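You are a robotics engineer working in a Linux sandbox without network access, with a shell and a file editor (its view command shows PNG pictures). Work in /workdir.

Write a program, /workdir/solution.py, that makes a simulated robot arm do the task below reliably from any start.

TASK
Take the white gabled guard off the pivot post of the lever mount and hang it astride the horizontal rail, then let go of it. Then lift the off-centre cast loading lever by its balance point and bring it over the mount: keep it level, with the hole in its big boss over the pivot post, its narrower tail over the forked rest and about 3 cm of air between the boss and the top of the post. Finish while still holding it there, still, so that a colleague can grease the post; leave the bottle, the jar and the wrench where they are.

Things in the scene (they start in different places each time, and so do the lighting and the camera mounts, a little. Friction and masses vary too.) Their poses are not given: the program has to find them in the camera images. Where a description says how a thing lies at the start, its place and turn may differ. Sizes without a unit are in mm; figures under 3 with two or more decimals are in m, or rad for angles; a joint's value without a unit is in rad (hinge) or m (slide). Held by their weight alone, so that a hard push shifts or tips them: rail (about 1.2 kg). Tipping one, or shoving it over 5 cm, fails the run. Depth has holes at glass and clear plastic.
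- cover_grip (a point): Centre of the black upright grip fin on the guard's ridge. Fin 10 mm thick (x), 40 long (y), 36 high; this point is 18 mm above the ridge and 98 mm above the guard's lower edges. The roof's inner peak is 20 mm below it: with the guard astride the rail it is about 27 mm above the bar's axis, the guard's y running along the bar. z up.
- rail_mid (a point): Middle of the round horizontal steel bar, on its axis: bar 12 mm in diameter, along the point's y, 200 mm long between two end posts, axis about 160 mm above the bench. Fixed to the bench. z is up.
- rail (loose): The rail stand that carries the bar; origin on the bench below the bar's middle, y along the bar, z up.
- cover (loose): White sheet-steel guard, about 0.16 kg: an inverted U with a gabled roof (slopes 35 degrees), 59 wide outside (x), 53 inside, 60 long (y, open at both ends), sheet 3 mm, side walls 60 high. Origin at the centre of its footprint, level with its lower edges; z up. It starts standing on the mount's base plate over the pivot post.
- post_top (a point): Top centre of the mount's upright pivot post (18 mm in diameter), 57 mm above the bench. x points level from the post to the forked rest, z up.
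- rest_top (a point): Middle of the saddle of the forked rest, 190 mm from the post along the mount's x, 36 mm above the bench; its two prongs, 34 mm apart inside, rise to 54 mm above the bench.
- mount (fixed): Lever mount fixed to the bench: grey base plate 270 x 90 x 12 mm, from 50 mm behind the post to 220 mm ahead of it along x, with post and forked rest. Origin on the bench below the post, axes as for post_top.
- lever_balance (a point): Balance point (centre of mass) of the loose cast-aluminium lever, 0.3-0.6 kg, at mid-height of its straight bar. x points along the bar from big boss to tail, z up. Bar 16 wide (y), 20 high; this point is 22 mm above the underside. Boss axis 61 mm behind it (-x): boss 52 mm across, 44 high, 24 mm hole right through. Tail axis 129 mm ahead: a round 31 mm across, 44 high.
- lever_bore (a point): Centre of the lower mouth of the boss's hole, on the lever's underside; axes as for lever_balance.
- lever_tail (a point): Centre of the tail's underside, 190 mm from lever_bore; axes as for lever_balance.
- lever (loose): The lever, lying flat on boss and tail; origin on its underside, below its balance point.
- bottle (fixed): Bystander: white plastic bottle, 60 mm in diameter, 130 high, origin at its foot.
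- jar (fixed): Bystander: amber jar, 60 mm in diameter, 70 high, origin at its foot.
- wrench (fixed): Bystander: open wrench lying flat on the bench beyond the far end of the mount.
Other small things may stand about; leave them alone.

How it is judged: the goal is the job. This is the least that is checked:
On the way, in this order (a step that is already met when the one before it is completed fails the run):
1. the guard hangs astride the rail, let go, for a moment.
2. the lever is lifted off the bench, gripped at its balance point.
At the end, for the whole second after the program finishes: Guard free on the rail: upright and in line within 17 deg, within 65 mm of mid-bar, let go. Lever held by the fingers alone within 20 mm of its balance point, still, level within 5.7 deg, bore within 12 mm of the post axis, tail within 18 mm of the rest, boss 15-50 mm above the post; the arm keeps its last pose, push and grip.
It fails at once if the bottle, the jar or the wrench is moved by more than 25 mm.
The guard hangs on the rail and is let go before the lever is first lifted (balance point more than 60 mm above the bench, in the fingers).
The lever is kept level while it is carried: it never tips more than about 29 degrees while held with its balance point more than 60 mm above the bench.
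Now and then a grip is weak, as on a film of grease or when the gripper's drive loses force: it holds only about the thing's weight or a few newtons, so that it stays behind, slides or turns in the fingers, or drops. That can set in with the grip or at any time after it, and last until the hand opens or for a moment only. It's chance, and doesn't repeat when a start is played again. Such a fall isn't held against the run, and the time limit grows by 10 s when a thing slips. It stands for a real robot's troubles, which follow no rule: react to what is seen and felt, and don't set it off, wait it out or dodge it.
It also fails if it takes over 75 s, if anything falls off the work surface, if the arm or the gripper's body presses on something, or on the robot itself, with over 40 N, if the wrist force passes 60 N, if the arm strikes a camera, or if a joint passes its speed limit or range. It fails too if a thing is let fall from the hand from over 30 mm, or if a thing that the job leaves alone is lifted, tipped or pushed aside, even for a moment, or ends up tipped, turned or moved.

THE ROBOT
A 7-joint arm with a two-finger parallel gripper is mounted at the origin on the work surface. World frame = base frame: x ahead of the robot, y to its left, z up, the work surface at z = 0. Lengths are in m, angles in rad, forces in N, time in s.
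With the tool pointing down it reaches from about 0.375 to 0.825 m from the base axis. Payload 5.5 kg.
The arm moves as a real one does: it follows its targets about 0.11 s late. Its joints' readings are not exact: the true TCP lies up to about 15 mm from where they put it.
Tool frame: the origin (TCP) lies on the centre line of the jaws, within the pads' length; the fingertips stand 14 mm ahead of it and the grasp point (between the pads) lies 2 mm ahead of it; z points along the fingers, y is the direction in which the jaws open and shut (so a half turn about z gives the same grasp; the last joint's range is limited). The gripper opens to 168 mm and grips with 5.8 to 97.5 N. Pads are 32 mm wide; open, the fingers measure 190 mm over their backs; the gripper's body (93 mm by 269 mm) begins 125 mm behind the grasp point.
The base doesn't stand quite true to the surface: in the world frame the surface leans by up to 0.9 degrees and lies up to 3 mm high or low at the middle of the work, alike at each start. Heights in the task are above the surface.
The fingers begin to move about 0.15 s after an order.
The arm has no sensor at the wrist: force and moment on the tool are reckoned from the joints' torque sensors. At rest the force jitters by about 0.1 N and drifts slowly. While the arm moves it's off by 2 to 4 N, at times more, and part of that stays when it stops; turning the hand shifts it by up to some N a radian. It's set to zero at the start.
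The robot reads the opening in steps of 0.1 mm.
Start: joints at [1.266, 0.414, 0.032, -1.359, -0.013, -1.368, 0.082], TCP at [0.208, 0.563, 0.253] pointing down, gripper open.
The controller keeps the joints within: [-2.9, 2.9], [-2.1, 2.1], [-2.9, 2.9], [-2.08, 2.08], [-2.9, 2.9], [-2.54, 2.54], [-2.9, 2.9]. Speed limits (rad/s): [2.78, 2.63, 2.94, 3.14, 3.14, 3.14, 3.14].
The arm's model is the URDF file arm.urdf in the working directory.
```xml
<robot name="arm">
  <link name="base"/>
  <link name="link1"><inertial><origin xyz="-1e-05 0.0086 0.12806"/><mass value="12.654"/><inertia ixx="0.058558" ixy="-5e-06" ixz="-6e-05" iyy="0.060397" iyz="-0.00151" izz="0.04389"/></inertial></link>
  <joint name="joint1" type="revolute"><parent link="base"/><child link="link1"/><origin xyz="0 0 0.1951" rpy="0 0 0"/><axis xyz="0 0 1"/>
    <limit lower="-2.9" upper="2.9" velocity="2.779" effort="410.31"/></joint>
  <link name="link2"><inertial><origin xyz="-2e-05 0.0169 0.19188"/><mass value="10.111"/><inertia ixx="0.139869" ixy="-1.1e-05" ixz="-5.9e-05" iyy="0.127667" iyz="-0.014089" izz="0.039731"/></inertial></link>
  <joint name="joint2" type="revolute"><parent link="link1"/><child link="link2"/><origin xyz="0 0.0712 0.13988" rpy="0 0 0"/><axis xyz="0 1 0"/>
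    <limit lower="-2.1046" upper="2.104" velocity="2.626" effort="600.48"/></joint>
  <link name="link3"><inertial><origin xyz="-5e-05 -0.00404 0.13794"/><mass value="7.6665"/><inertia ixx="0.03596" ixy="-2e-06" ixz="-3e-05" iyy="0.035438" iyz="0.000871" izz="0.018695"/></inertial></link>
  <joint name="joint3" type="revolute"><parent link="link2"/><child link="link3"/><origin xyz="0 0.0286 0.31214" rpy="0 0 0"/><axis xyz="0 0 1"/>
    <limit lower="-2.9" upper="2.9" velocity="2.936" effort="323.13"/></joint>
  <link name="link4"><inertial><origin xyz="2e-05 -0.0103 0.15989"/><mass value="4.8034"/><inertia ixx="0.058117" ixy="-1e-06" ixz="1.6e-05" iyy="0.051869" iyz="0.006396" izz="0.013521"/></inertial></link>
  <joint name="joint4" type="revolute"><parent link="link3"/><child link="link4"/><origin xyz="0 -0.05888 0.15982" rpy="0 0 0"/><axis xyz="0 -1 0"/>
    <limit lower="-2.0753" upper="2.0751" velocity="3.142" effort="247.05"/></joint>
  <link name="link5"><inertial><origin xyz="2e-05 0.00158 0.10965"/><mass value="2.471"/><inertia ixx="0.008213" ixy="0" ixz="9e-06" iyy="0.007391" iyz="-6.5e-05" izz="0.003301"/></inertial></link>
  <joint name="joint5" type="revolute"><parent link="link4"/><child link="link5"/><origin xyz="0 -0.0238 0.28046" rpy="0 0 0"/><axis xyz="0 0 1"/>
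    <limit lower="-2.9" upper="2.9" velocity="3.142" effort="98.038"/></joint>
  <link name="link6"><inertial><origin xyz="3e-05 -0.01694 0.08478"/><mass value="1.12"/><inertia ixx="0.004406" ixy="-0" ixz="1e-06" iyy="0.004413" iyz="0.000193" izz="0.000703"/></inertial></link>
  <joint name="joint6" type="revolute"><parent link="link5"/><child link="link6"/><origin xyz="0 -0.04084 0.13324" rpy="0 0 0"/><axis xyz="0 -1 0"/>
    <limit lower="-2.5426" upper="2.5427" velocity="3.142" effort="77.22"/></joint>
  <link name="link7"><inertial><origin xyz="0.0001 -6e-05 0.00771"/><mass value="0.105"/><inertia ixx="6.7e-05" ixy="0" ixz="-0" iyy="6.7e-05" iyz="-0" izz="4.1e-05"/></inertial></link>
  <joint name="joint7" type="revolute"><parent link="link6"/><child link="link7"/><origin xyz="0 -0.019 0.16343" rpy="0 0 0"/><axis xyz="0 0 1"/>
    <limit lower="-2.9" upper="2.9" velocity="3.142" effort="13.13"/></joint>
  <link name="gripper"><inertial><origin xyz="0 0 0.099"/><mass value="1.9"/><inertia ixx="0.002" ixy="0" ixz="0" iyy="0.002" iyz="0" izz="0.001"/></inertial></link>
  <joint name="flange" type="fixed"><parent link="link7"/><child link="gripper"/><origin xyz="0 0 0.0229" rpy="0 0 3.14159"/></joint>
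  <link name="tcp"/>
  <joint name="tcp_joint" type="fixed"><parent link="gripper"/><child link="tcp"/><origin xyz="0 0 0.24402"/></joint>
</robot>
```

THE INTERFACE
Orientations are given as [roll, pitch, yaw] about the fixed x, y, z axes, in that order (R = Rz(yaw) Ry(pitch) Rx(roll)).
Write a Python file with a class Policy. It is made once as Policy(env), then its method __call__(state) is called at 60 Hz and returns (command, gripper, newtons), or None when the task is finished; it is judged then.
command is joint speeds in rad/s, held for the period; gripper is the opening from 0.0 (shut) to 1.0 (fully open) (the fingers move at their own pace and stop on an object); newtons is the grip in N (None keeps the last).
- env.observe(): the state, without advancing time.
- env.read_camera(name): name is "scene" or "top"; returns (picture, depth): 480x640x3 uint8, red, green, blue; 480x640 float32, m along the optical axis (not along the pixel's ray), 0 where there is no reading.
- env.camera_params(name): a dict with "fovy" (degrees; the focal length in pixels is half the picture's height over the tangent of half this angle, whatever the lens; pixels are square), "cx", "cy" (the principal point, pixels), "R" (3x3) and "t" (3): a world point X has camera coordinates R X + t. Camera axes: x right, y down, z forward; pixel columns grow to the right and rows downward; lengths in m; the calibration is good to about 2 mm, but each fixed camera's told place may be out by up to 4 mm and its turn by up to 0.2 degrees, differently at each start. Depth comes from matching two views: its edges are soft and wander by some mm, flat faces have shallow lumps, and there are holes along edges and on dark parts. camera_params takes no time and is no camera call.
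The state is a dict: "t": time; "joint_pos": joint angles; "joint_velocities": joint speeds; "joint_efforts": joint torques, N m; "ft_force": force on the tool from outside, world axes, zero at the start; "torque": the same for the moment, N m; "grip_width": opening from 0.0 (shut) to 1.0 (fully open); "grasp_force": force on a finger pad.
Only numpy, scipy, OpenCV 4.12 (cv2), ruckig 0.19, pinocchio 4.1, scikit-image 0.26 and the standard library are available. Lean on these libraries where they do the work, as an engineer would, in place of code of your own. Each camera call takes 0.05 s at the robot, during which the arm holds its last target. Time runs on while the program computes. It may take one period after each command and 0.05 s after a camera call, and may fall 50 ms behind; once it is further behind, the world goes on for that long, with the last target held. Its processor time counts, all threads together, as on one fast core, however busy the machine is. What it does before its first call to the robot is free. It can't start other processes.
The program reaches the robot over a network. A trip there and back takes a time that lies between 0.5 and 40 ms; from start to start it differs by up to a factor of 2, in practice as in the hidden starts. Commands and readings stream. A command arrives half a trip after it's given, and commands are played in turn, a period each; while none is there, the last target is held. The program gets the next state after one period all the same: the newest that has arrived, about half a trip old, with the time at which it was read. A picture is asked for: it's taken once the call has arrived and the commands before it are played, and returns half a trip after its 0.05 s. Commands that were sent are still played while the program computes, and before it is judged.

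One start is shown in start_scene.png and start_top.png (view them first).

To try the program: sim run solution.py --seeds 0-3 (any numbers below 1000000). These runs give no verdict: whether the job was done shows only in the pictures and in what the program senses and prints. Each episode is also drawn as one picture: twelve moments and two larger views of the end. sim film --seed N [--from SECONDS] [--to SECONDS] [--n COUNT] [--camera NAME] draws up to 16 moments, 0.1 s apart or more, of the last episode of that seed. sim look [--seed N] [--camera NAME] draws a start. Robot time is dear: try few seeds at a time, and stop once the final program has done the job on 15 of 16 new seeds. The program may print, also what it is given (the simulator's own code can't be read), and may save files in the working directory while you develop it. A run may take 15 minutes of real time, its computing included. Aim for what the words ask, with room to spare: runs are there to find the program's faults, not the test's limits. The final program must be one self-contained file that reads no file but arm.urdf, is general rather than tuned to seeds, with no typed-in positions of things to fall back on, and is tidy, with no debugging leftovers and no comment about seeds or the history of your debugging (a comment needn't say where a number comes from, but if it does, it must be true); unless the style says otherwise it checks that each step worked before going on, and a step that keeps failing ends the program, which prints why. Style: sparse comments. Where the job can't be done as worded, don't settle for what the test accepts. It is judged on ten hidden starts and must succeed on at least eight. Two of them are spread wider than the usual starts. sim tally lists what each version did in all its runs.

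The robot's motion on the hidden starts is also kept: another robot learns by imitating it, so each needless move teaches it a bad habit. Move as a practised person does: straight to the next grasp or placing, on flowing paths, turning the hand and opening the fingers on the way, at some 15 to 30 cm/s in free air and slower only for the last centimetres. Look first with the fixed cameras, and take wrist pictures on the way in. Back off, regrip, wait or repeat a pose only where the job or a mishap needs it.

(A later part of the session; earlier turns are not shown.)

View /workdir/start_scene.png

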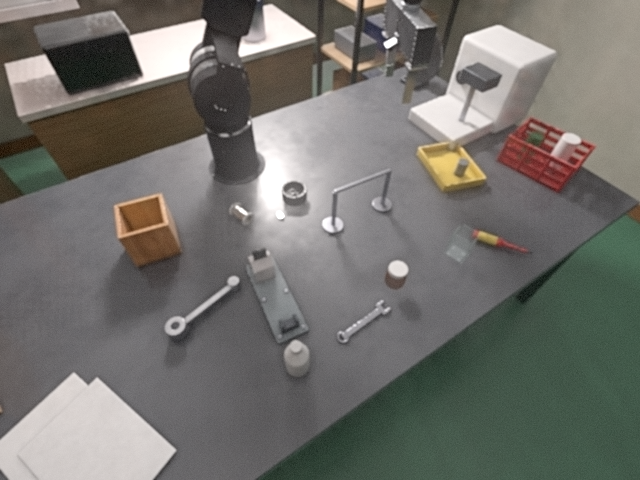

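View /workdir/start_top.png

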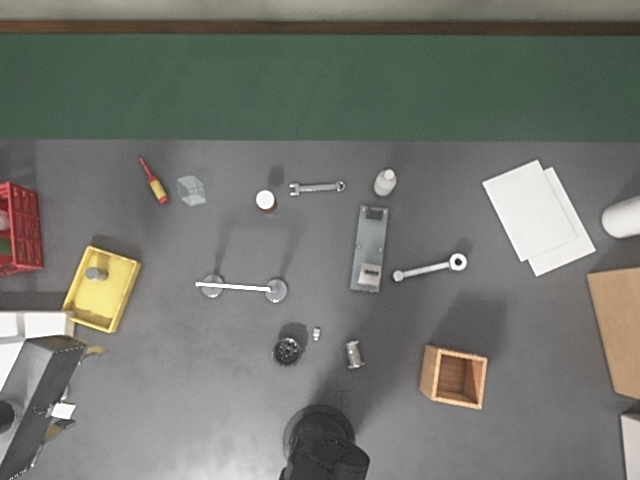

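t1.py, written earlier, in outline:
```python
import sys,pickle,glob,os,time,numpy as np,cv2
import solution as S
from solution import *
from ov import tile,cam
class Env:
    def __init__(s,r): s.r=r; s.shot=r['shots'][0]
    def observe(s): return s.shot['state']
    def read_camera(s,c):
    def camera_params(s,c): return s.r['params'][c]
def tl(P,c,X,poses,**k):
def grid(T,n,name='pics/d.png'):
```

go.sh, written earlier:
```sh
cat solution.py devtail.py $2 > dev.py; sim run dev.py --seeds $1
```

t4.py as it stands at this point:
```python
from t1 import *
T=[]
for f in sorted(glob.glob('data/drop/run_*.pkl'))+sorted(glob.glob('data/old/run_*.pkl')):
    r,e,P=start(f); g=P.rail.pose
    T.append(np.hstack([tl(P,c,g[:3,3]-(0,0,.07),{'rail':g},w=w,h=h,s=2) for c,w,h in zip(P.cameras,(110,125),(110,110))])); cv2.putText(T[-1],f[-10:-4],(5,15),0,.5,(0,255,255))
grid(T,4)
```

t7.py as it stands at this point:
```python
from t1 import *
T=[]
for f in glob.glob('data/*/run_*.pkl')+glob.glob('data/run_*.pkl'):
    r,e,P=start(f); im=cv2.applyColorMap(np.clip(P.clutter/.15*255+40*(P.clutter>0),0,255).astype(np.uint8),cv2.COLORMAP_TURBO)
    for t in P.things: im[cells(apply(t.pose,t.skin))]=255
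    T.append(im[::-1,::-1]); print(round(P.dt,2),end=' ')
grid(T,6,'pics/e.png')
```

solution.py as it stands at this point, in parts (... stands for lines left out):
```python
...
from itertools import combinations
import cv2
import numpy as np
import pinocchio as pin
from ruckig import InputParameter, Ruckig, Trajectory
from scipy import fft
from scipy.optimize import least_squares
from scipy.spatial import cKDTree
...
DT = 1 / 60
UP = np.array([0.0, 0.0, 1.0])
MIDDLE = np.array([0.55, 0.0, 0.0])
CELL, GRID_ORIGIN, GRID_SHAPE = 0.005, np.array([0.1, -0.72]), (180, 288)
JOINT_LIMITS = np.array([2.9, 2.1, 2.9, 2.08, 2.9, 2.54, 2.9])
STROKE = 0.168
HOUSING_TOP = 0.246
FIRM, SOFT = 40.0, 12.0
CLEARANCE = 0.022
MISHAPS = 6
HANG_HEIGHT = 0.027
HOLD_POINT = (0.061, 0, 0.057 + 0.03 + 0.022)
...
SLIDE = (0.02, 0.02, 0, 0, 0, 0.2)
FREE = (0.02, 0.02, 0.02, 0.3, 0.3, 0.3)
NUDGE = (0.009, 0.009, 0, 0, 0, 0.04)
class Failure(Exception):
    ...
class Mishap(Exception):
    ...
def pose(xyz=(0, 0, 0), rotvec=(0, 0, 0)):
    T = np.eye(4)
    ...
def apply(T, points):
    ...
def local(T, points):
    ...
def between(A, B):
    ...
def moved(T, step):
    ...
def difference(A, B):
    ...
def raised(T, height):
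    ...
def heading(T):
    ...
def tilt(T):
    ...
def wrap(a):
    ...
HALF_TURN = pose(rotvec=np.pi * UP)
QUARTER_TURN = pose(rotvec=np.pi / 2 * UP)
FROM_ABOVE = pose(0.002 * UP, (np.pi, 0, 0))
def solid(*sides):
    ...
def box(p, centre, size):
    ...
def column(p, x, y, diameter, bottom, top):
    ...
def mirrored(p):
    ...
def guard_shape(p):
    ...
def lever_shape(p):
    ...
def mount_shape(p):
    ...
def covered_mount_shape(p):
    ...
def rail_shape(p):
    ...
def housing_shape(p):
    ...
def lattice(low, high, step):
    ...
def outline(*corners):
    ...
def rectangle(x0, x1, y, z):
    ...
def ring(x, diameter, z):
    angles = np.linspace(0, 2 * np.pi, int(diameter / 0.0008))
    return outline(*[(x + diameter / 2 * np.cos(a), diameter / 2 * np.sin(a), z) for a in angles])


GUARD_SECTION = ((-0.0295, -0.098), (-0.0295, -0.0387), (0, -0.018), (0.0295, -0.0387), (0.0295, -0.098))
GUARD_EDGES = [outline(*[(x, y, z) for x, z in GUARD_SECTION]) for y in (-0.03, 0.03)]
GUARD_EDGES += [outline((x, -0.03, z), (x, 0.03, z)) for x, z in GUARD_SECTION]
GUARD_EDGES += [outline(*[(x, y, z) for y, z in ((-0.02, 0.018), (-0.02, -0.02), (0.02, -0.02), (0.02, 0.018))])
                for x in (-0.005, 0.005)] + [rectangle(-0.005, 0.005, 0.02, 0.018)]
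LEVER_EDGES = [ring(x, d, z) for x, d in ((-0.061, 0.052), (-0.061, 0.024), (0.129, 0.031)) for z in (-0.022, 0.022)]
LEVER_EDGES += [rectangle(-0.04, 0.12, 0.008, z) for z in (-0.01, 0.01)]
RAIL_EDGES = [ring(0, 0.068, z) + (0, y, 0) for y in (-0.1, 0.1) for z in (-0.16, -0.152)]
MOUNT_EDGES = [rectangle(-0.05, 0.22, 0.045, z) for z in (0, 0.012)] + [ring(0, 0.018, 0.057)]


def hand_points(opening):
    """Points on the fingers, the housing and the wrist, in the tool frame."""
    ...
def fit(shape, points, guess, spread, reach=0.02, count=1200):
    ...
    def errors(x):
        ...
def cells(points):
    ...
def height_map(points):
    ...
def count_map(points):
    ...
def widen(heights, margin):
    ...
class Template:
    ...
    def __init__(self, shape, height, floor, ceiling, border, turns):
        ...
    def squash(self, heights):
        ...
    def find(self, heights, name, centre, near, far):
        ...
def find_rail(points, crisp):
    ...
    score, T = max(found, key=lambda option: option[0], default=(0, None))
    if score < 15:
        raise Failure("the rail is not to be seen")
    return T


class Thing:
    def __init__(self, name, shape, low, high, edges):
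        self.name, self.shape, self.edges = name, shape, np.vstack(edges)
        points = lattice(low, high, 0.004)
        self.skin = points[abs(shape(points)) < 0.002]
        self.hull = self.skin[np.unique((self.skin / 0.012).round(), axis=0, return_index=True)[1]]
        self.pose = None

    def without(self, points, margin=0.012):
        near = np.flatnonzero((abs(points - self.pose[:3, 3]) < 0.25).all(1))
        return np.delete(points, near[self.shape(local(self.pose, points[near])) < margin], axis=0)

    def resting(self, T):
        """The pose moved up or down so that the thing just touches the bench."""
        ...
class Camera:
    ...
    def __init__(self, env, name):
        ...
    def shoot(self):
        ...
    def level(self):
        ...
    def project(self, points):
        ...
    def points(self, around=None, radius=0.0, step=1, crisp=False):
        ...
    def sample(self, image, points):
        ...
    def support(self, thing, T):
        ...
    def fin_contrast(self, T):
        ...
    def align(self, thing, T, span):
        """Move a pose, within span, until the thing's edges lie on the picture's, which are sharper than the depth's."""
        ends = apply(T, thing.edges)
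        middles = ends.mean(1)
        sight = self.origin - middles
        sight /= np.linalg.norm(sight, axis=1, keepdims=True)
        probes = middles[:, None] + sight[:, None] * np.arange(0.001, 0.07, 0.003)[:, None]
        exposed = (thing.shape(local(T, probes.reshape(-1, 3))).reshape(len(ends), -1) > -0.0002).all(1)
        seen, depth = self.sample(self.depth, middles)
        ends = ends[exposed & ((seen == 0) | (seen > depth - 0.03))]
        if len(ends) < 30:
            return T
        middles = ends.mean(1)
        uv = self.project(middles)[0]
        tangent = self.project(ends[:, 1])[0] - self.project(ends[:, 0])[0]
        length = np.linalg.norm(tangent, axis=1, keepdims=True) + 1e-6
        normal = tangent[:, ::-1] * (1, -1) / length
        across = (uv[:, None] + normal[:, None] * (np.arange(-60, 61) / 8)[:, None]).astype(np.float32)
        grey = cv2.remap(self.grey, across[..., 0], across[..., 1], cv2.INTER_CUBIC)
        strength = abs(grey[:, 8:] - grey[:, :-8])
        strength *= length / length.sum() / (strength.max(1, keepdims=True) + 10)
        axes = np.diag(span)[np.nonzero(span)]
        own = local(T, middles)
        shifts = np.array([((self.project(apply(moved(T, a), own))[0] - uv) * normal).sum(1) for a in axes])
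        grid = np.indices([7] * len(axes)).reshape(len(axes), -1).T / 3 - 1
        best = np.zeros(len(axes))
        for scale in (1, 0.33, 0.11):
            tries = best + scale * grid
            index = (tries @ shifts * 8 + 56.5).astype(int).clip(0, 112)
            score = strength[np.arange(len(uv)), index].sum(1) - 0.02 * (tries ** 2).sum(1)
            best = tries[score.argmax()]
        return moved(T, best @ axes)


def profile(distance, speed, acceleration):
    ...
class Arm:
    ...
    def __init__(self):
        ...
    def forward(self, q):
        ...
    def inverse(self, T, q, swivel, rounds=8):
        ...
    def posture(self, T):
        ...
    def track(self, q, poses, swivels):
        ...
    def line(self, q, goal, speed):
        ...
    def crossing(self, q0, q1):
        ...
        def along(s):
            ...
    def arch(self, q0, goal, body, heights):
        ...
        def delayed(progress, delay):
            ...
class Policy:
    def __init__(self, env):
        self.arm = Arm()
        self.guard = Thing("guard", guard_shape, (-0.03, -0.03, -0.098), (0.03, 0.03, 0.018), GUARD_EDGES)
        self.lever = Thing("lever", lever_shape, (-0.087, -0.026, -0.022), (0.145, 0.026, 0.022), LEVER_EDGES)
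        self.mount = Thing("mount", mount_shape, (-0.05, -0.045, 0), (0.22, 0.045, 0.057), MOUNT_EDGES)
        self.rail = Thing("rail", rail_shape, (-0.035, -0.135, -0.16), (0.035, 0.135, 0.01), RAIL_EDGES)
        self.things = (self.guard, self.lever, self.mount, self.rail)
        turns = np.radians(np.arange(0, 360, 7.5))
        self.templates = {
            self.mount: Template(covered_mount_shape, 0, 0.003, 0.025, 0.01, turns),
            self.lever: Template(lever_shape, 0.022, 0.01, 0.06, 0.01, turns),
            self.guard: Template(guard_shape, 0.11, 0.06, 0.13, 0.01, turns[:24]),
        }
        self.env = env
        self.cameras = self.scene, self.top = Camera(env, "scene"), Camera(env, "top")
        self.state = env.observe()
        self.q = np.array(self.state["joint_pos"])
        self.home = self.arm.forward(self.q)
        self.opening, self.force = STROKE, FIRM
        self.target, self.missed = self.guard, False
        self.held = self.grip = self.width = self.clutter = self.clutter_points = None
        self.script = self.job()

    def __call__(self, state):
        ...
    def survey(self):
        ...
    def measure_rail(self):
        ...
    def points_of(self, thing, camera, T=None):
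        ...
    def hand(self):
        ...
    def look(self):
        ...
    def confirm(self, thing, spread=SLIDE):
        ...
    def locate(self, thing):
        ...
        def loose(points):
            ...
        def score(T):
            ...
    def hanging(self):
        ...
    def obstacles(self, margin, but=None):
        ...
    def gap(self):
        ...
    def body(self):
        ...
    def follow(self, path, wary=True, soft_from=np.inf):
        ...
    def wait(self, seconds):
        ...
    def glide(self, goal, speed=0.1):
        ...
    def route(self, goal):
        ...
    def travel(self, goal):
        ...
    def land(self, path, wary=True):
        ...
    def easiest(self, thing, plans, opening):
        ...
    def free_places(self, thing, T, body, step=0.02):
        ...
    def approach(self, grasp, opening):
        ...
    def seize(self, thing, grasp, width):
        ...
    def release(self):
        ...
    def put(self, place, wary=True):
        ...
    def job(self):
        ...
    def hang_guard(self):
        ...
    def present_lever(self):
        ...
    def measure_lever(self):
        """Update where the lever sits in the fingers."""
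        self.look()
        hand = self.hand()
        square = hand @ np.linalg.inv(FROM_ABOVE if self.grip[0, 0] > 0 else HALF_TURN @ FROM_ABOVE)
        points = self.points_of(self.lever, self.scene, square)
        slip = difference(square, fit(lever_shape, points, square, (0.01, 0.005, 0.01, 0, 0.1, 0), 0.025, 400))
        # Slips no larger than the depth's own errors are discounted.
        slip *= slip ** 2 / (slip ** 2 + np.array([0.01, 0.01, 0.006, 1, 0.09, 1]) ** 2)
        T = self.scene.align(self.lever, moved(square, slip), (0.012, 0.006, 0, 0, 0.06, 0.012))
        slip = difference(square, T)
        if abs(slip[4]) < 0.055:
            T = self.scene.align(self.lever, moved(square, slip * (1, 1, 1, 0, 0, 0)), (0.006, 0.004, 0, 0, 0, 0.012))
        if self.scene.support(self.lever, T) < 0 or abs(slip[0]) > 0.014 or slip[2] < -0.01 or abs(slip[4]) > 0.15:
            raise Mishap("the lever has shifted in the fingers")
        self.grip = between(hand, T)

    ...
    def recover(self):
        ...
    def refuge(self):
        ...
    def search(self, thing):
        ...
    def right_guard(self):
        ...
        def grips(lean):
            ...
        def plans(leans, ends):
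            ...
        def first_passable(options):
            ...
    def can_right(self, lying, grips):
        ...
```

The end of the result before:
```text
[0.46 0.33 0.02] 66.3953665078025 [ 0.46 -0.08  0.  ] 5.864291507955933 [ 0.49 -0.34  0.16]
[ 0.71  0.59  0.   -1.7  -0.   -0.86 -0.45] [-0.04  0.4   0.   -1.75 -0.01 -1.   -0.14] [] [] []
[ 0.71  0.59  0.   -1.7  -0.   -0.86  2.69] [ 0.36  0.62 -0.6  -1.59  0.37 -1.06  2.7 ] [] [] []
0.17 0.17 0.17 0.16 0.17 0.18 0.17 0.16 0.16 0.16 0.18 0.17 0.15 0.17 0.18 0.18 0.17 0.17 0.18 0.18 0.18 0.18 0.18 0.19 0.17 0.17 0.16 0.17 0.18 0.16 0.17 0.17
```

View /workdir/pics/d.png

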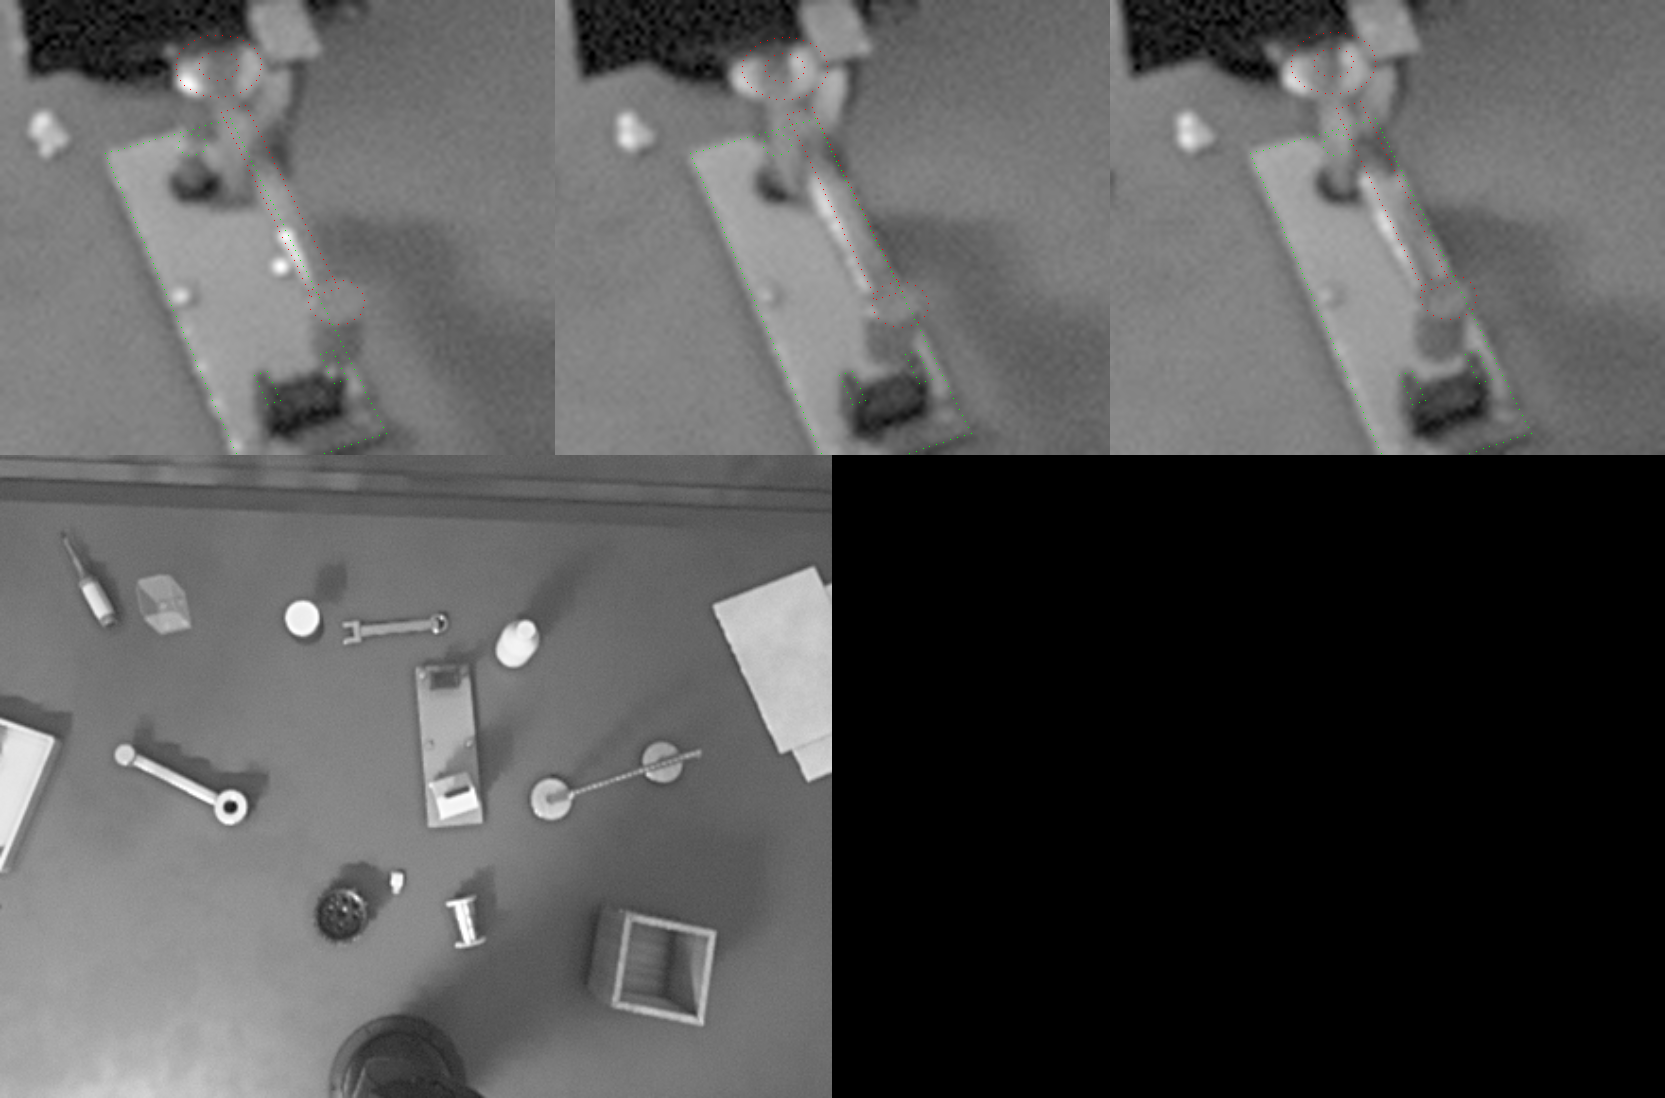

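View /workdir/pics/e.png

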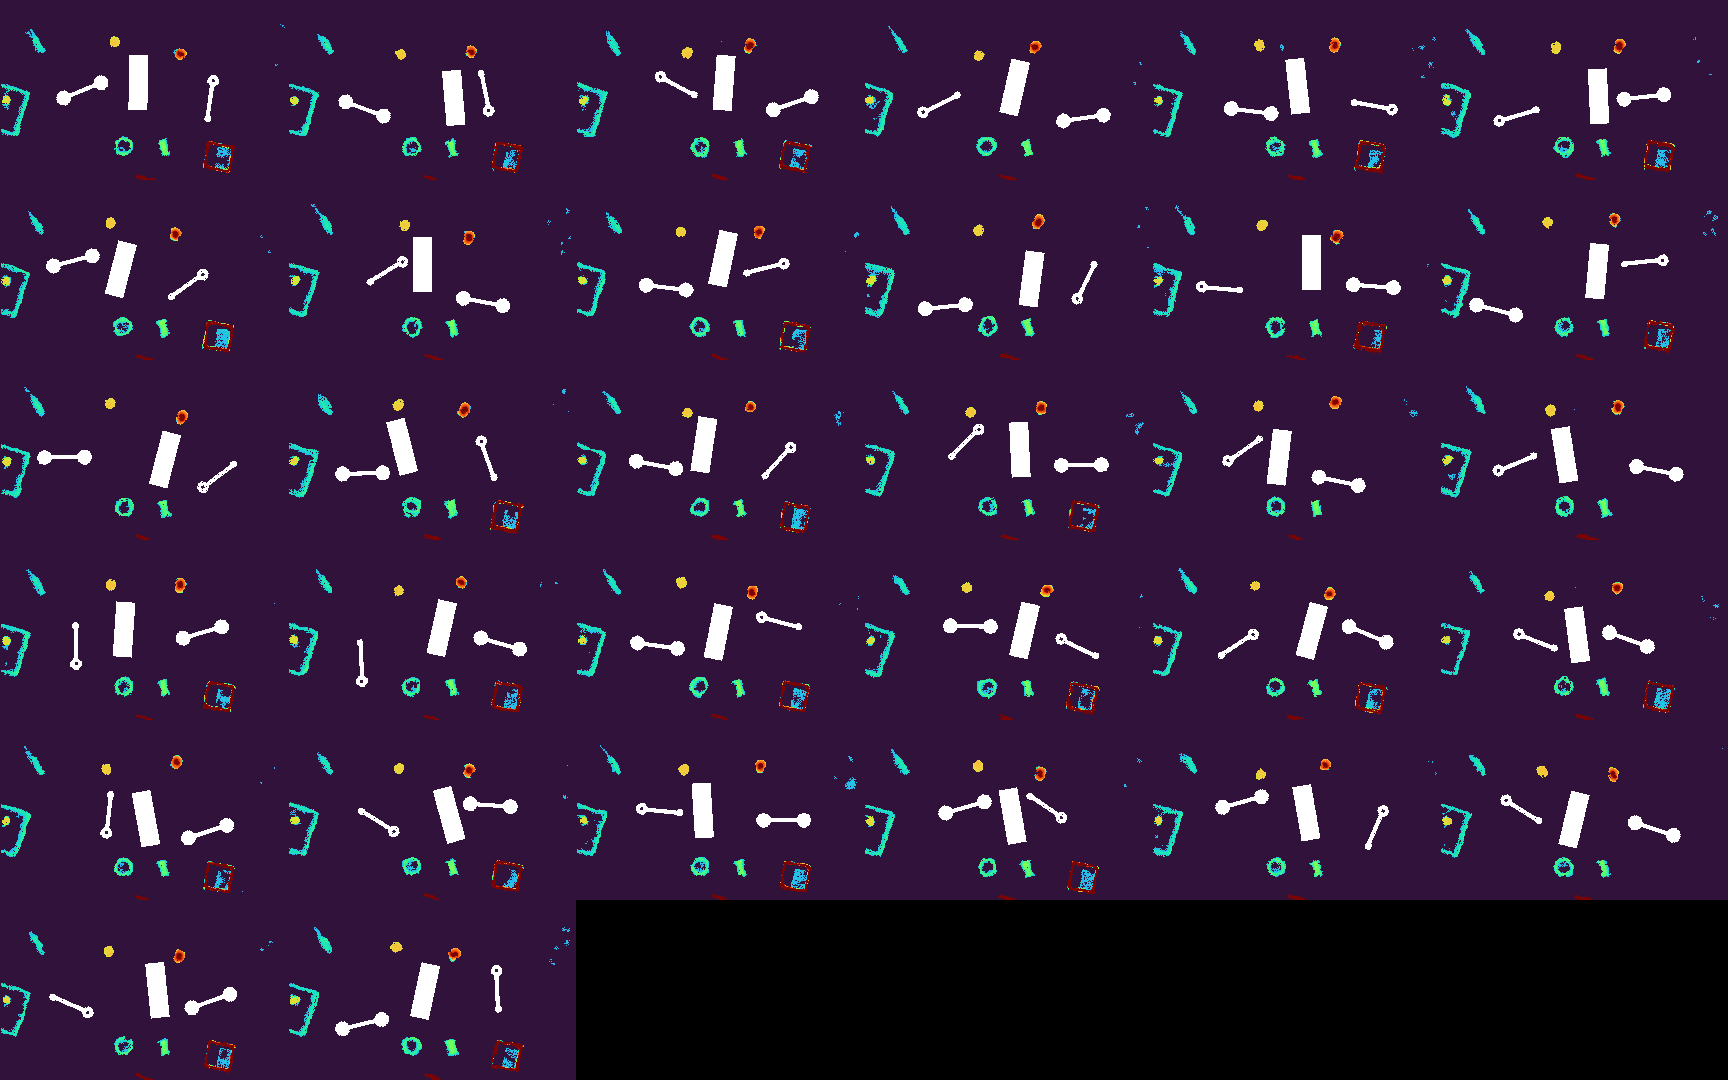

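```bash
cd /workdir; python3 - <<'E'
s=open('solution.py').read()
def rep(a,b):
    global s
    assert s.count(a)==1,a
    s=s.replace(a,b)
rep('''name, shape, low, high, edges):
        self.name, self.shape, self.edges = name, shape, np.vstack(edges)
''','''name, shape, low, high, edges, rounds=()):
        self.name, self.shape, self.edges, self.rounds = name, shape, np.vstack(edges), rounds
''')
rep('''    def without(self''','''    def contours(self, eye):
        """The sharp edges, and the flanks of the upright rounds as seen from eye."""
        side = np.cross(UP, eye) / np.hypot(*eye[:2])
        flanks = [outline((x, 0, bottom), (x, 0, top)) + sign * diameter / 2 * side
                  for x, diameter, bottom, top in self.rounds for sign in (-1, 1)]
        return np.vstack([self.edges, *flanks])

    def without(self''')
rep("ends = apply(T, thing.edges)","ends = apply(T, thing.contours(local(T, self.origin)))")
rep('''LEVER_EDGES = [ring(x, d, z) for x, d in ((-0.061, 0.052), (-0.061, 0.024), (0.129, 0.031)) for z in (-0.022, 0.022)]
LEVER_EDGES += [''','''LEVER_ROUNDS = ((-0.061, 0.052, -0.022, 0.022), (0.129, 0.031, -0.022, 0.022))
LEVER_EDGES = [ring(x, diameter, z) for x, diameter, *ends in LEVER_ROUNDS for z in ends]
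LEVER_EDGES += [ring(-0.061, 0.024, 0.022)] + [''')
rep("(0.145, 0.026, 0.022), LEVER_EDGES)","(0.145, 0.026, 0.022),\n                           LEVER_EDGES, LEVER_ROUNDS)")
rep('''        T = self.scene.align(self.lever, moved(square, slip), (0.012, 0.006, 0, 0, 0.06, 0.012))
        slip = difference(square, T)
        if abs(slip[4]) < 0.055:
            T = self.scene.align(self.lever, moved(square, slip * (1, 1, 1, 0, 0, 0)), (0.006, 0.004, 0, 0, 0, 0.012))
''','''        T = self.scene.align(self.lever, moved(square, slip), (0.01, 0.003, 0, 0, 0.06, 0.01))
        slip = difference(square, T)
        if abs(slip[4]) < 0.055:
            T = self.scene.align(self.lever, moved(square, slip * (1, 0, 1, 0, 0, 0)), (0.005, 0.003, 0, 0, 0, 0.01))
''')
open('solution.py','w').write(s)
E
cat > t8.py <<'E'
from t1 import *
T=[]
for f in glob.glob('data/old/run_*.pkl')+glob.glob('data/run_*.pkl'):
    r,e,P=start(f); sh=[s for s in r['shots'] if s['held']=='lever' and s['tag']=='look']; o=f[-10:-4]
    P.held=P.lever; P.guard.pose=raised(P.rail.pose,.027)
    for s in sh:
        P.grip=s['grip']; e.shot=s; P.state=e.observe()
        try: P.measure_lever()
        except Mishap: o+=' MISHAP'
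        o+=f' {P.grip[:3,3]*1e3} p{np.degrees(P.grip[2,0]):.1f} s{P.scene.support(P.lever,P.hand()@P.grip):.2f}'
    print(o)
    if sh: T.append(tl(P,P.scene,P.hand()[:3,3]+(.03,0,-.02),{'lever':P.hand()@P.grip,'mount':P.mount.pose},w=90,h=90))
grid(T,5)
E
python3 t8.py
cat > faulttail.py <<'E'

_Q=Policy
MODE=__MODE__
class Policy(_Q):
    n=0; done=False; plan=None
    def __call__(s,st):
        if s.plan is None:
            rng=np.random.default_rng(); s.plan=(MODE[0],MODE[1],int(rng.uniform(*MODE[2:]))); print('FAULT',s.plan)
        name,kind,k=s.plan
        on=not s.done and s.held is not None and s.held.name==name
        if on: s.n+=1
        elif s.n: s.done=True
        hit=on and s.n>=k
        if hit and kind=='weak': st=dict(st,grasp_force=10.)
        if hit and kind=='drop' and s.n>k+16: st=dict(st,grip_width=0.,grasp_force=0.) if s.force==FIRM else st
        elif hit and kind=='drop': st=dict(st,grasp_force=40.)
        r=super().__call__(st)
        if r is not None and hit and kind=='drop' and s.held: r=(r[0],(s.width+.005)/STROKE,r[2])
        return r
E
cat > gof.sh <<'E'
sed "s/__MODE__/$2/" faulttail.py > ft.py; sh go.sh $1 ft.py | grep -v -e printed | sed 's/(forces.*limit)//'
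E
mkdir -p data/r2; mv data/run_* data/r2/
sh gof.sh 50-52 "('guard','weak',10,110)"; sh gof.sh 53-55 "('lever','weak',10,150)"
```

View /workdir/pics/d.png

```text
0aa331 [-2.21  2.22  0.01] p0.0 s0.33 [-2.05  1.    1.72] p0.0 s0.34
1338c4 [-3.77  2.56  4.72] p-0.0 s0.39 [-4.08  2.22  2.56] p-0.0 s0.39
fe5d12 [-3.31  0.22  2.23] p0.0 s0.32 [-3.2   0.67  2.26] p0.0 s0.35
640c0b [-1.28  0.55  2.28] p0.0 s0.40 [-1.67  1.34  2.  ] p-0.0 s0.31
860be6 [-0.09 -1.    2.02] p0.0 s0.17 [0.27 0.66 2.03] p-0.0 s0.24
7602e2 [9.62 0.78 2.29] p-0.0 s0.38 [9.05 0.34 2.42] p-0.0 s0.41
480708 [-0.54  0.11  2.09] p-0.0 s0.16 [ 0.91 -0.22  2.32] p0.0 s0.21
5bc69b [-0.39 -0.11  1.97] p-0.0 s0.27 [-1.51  0.56  2.  ] p-0.0 s0.25
7e8373 [ 3.11 -1.67  1.74] p-0.0 s0.32 [ 2.19 -1.    0.78] p-0.0 s0.30
d90341 [-0.46  1.    2.04] p-0.0 s0.21 [0.47 1.67 1.64] p0.0 s0.28
4e0cbc [-1.51 -0.89  1.8 ] p0.0 s0.26 [-1.57 -0.22  1.1 ] p0.0 s0.29
45ec62 [12.13 -0.67  4.42] p0.0 s0.47 [11.52 -1.    4.62] p0.0 s0.44
8f327d [-1.1  -1.22  2.  ] p0.0 s0.32 [-1.86 -1.45  2.  ] p-0.0 s0.40
99859a [-4.66  0.33  1.79] p0.0 s0.46 [-3.95 -0.67  2.1 ] p-0.0 s0.41
d70136 [ 1.2  -2.    1.99] p-0.0 s0.36 [ 1.33 -1.67  2.  ] p-0.0 s0.38
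3ab455 [-0.27  1.45  2.  ] p0.0 s0.41 [0.43 0.67 1.89] p0.0 s0.42
00eeeb [-1.89 -1.    2.  ] p0.0 s0.38 [-1.13 -0.67  2.62] p0.0 s0.39
fff3ea [-3.37  0.11  1.13] p-0.0 s0.32 [-4.86 -0.22  0.54] p0.0 s0.17 [-3.76 -0.11  1.22] p0.0 s0.14
25f7ae
4ac90d [-4.23  0.22  1.78] p-0.0 s0.20 [-4.48  1.    1.93] p0.0 s0.18
seed 50: ran (18.37 s, 0.17 s of it while the program computed)
  peaks : {'wrist_N': 8.67, 'joint_speed': 0.45}
    FAULT ('guard', 'weak', 22)
    At 5.1 s the grip on the guard is weak.
    t=16.3 bore [  4.2 -15.2  31.4] tail [  4.2 -15.6] grip [ 1.  -0.   2.5] tilt 0.1
    t=17.0 bore [ 1.7  0.4 30.9] tail [1.7 1.3] grip [ 1.4 -0.8  1.8] tilt 0.1
    id 85a93a
seed 51: ran (20.47 s, 0.16 s of it while the program computed)
  peaks : {'wrist_N': 6.69, 'joint_speed': 0.33}
    FAULT ('guard', 'weak', 59)
    At 5.7 s the grip on the guard is weak.
    t=18.4 bore [ -7.  -16.1  33.3] tail [ -7.  -15.4] grip [-3.3  2.3  0.9] tilt 0.2
    t=19.1 bore [ 0.6  2.  27.8] tail [0.6 2. ] grip [-2.4  1.2  1.9] tilt 0.0
    id 6b9e91
seed 52: ran (15.78 s, 0.17 s of it while the program computed)
  peaks : {'wrist_N': 6.36, 'joint_speed': 0.34}
    FAULT ('guard', 'weak', 95)
    At 5.9 s the grip on the guard is weak.
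    t=13.7 bore [  2.6 -14.2  33.8] tail [  2.6 -12.8] grip [0.3 1.  0.8] tilt 0.3
    t=14.4 bore [-2.   0.7 28.5] tail [-2.   0.7] grip [-1.8 -0.9  2. ] tilt 0.0
    id f2c797
seed 50 drawn, picture: /workdir/pics/film_50_50.png
seed 51 drawn, picture: /workdir/pics/film_50_51.png
seed 52 drawn, picture: /workdir/pics/film_50_52.png
3 run
seed 53: ran (18.3 s, 0.17 s of it while the program computed)
  peaks : {'wrist_N': 8.96, 'joint_speed': 0.28}
    FAULT ('lever', 'weak', 87)
    At 13.4 s the grip on the lever is weak.
    t=16.2 bore [-0.5 13.8 31.4] tail [-0.5 12.7] grip [-0.7  0.7  2.2] tilt 0.2
    t=16.9 bore [ 1.4 -1.5 30.4] tail [ 1.4 -1.5] grip [-0.1  0.7  2.5] tilt 0.0
    id fa7f7e
seed 54: ran (19.57 s, 0.17 s of it while the program computed)
  peaks : {'wrist_N': 7.11, 'joint_speed': 0.45}
    FAULT ('lever', 'weak', 68)
    At 13.8 s the grip on the lever is weak.
    t=17.5 bore [  1.3 -13.6  34.8] tail [  1.3 -15.6] grip [-0.9  1.5  2. ] tilt 0.1
    t=18.2 bore [-0.2  1.1 28.1] tail [-0.2  1.6] grip [-0.9  0.6  2.1] tilt 0.0
    id 006749
seed 55: ran (19.48 s, 0.17 s of it while the program computed)
  peaks : {'wrist_N': 7.95, 'joint_speed': 0.45}
    FAULT ('lever', 'weak', 125)
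    t=13.6 bore [-6.4 16.5 31.1] tail [-6.4 17. ] grip [-3.7 -1.5  2. ] tilt 0.4
    At 14.1 s the grip on the lever is weak.
    t=17.4 bore [-3.6 18.6 31.6] tail [-3.7 17.4] grip [-1.9 -1.1  2.2] tilt 0.3
    t=18.1 bore [-0.1 -2.  30.1] tail [-0.1 -2.3] grip [-2.2 -1.2  2. ] tilt 0.0
    id 406d75
seed 53 drawn, picture: /workdir/pics/film_53_53.png
seed 54 drawn, picture: /workdir/pics/film_53_54.png
seed 55 drawn, picture: /workdir/pics/film_53_55.png
3 run
```

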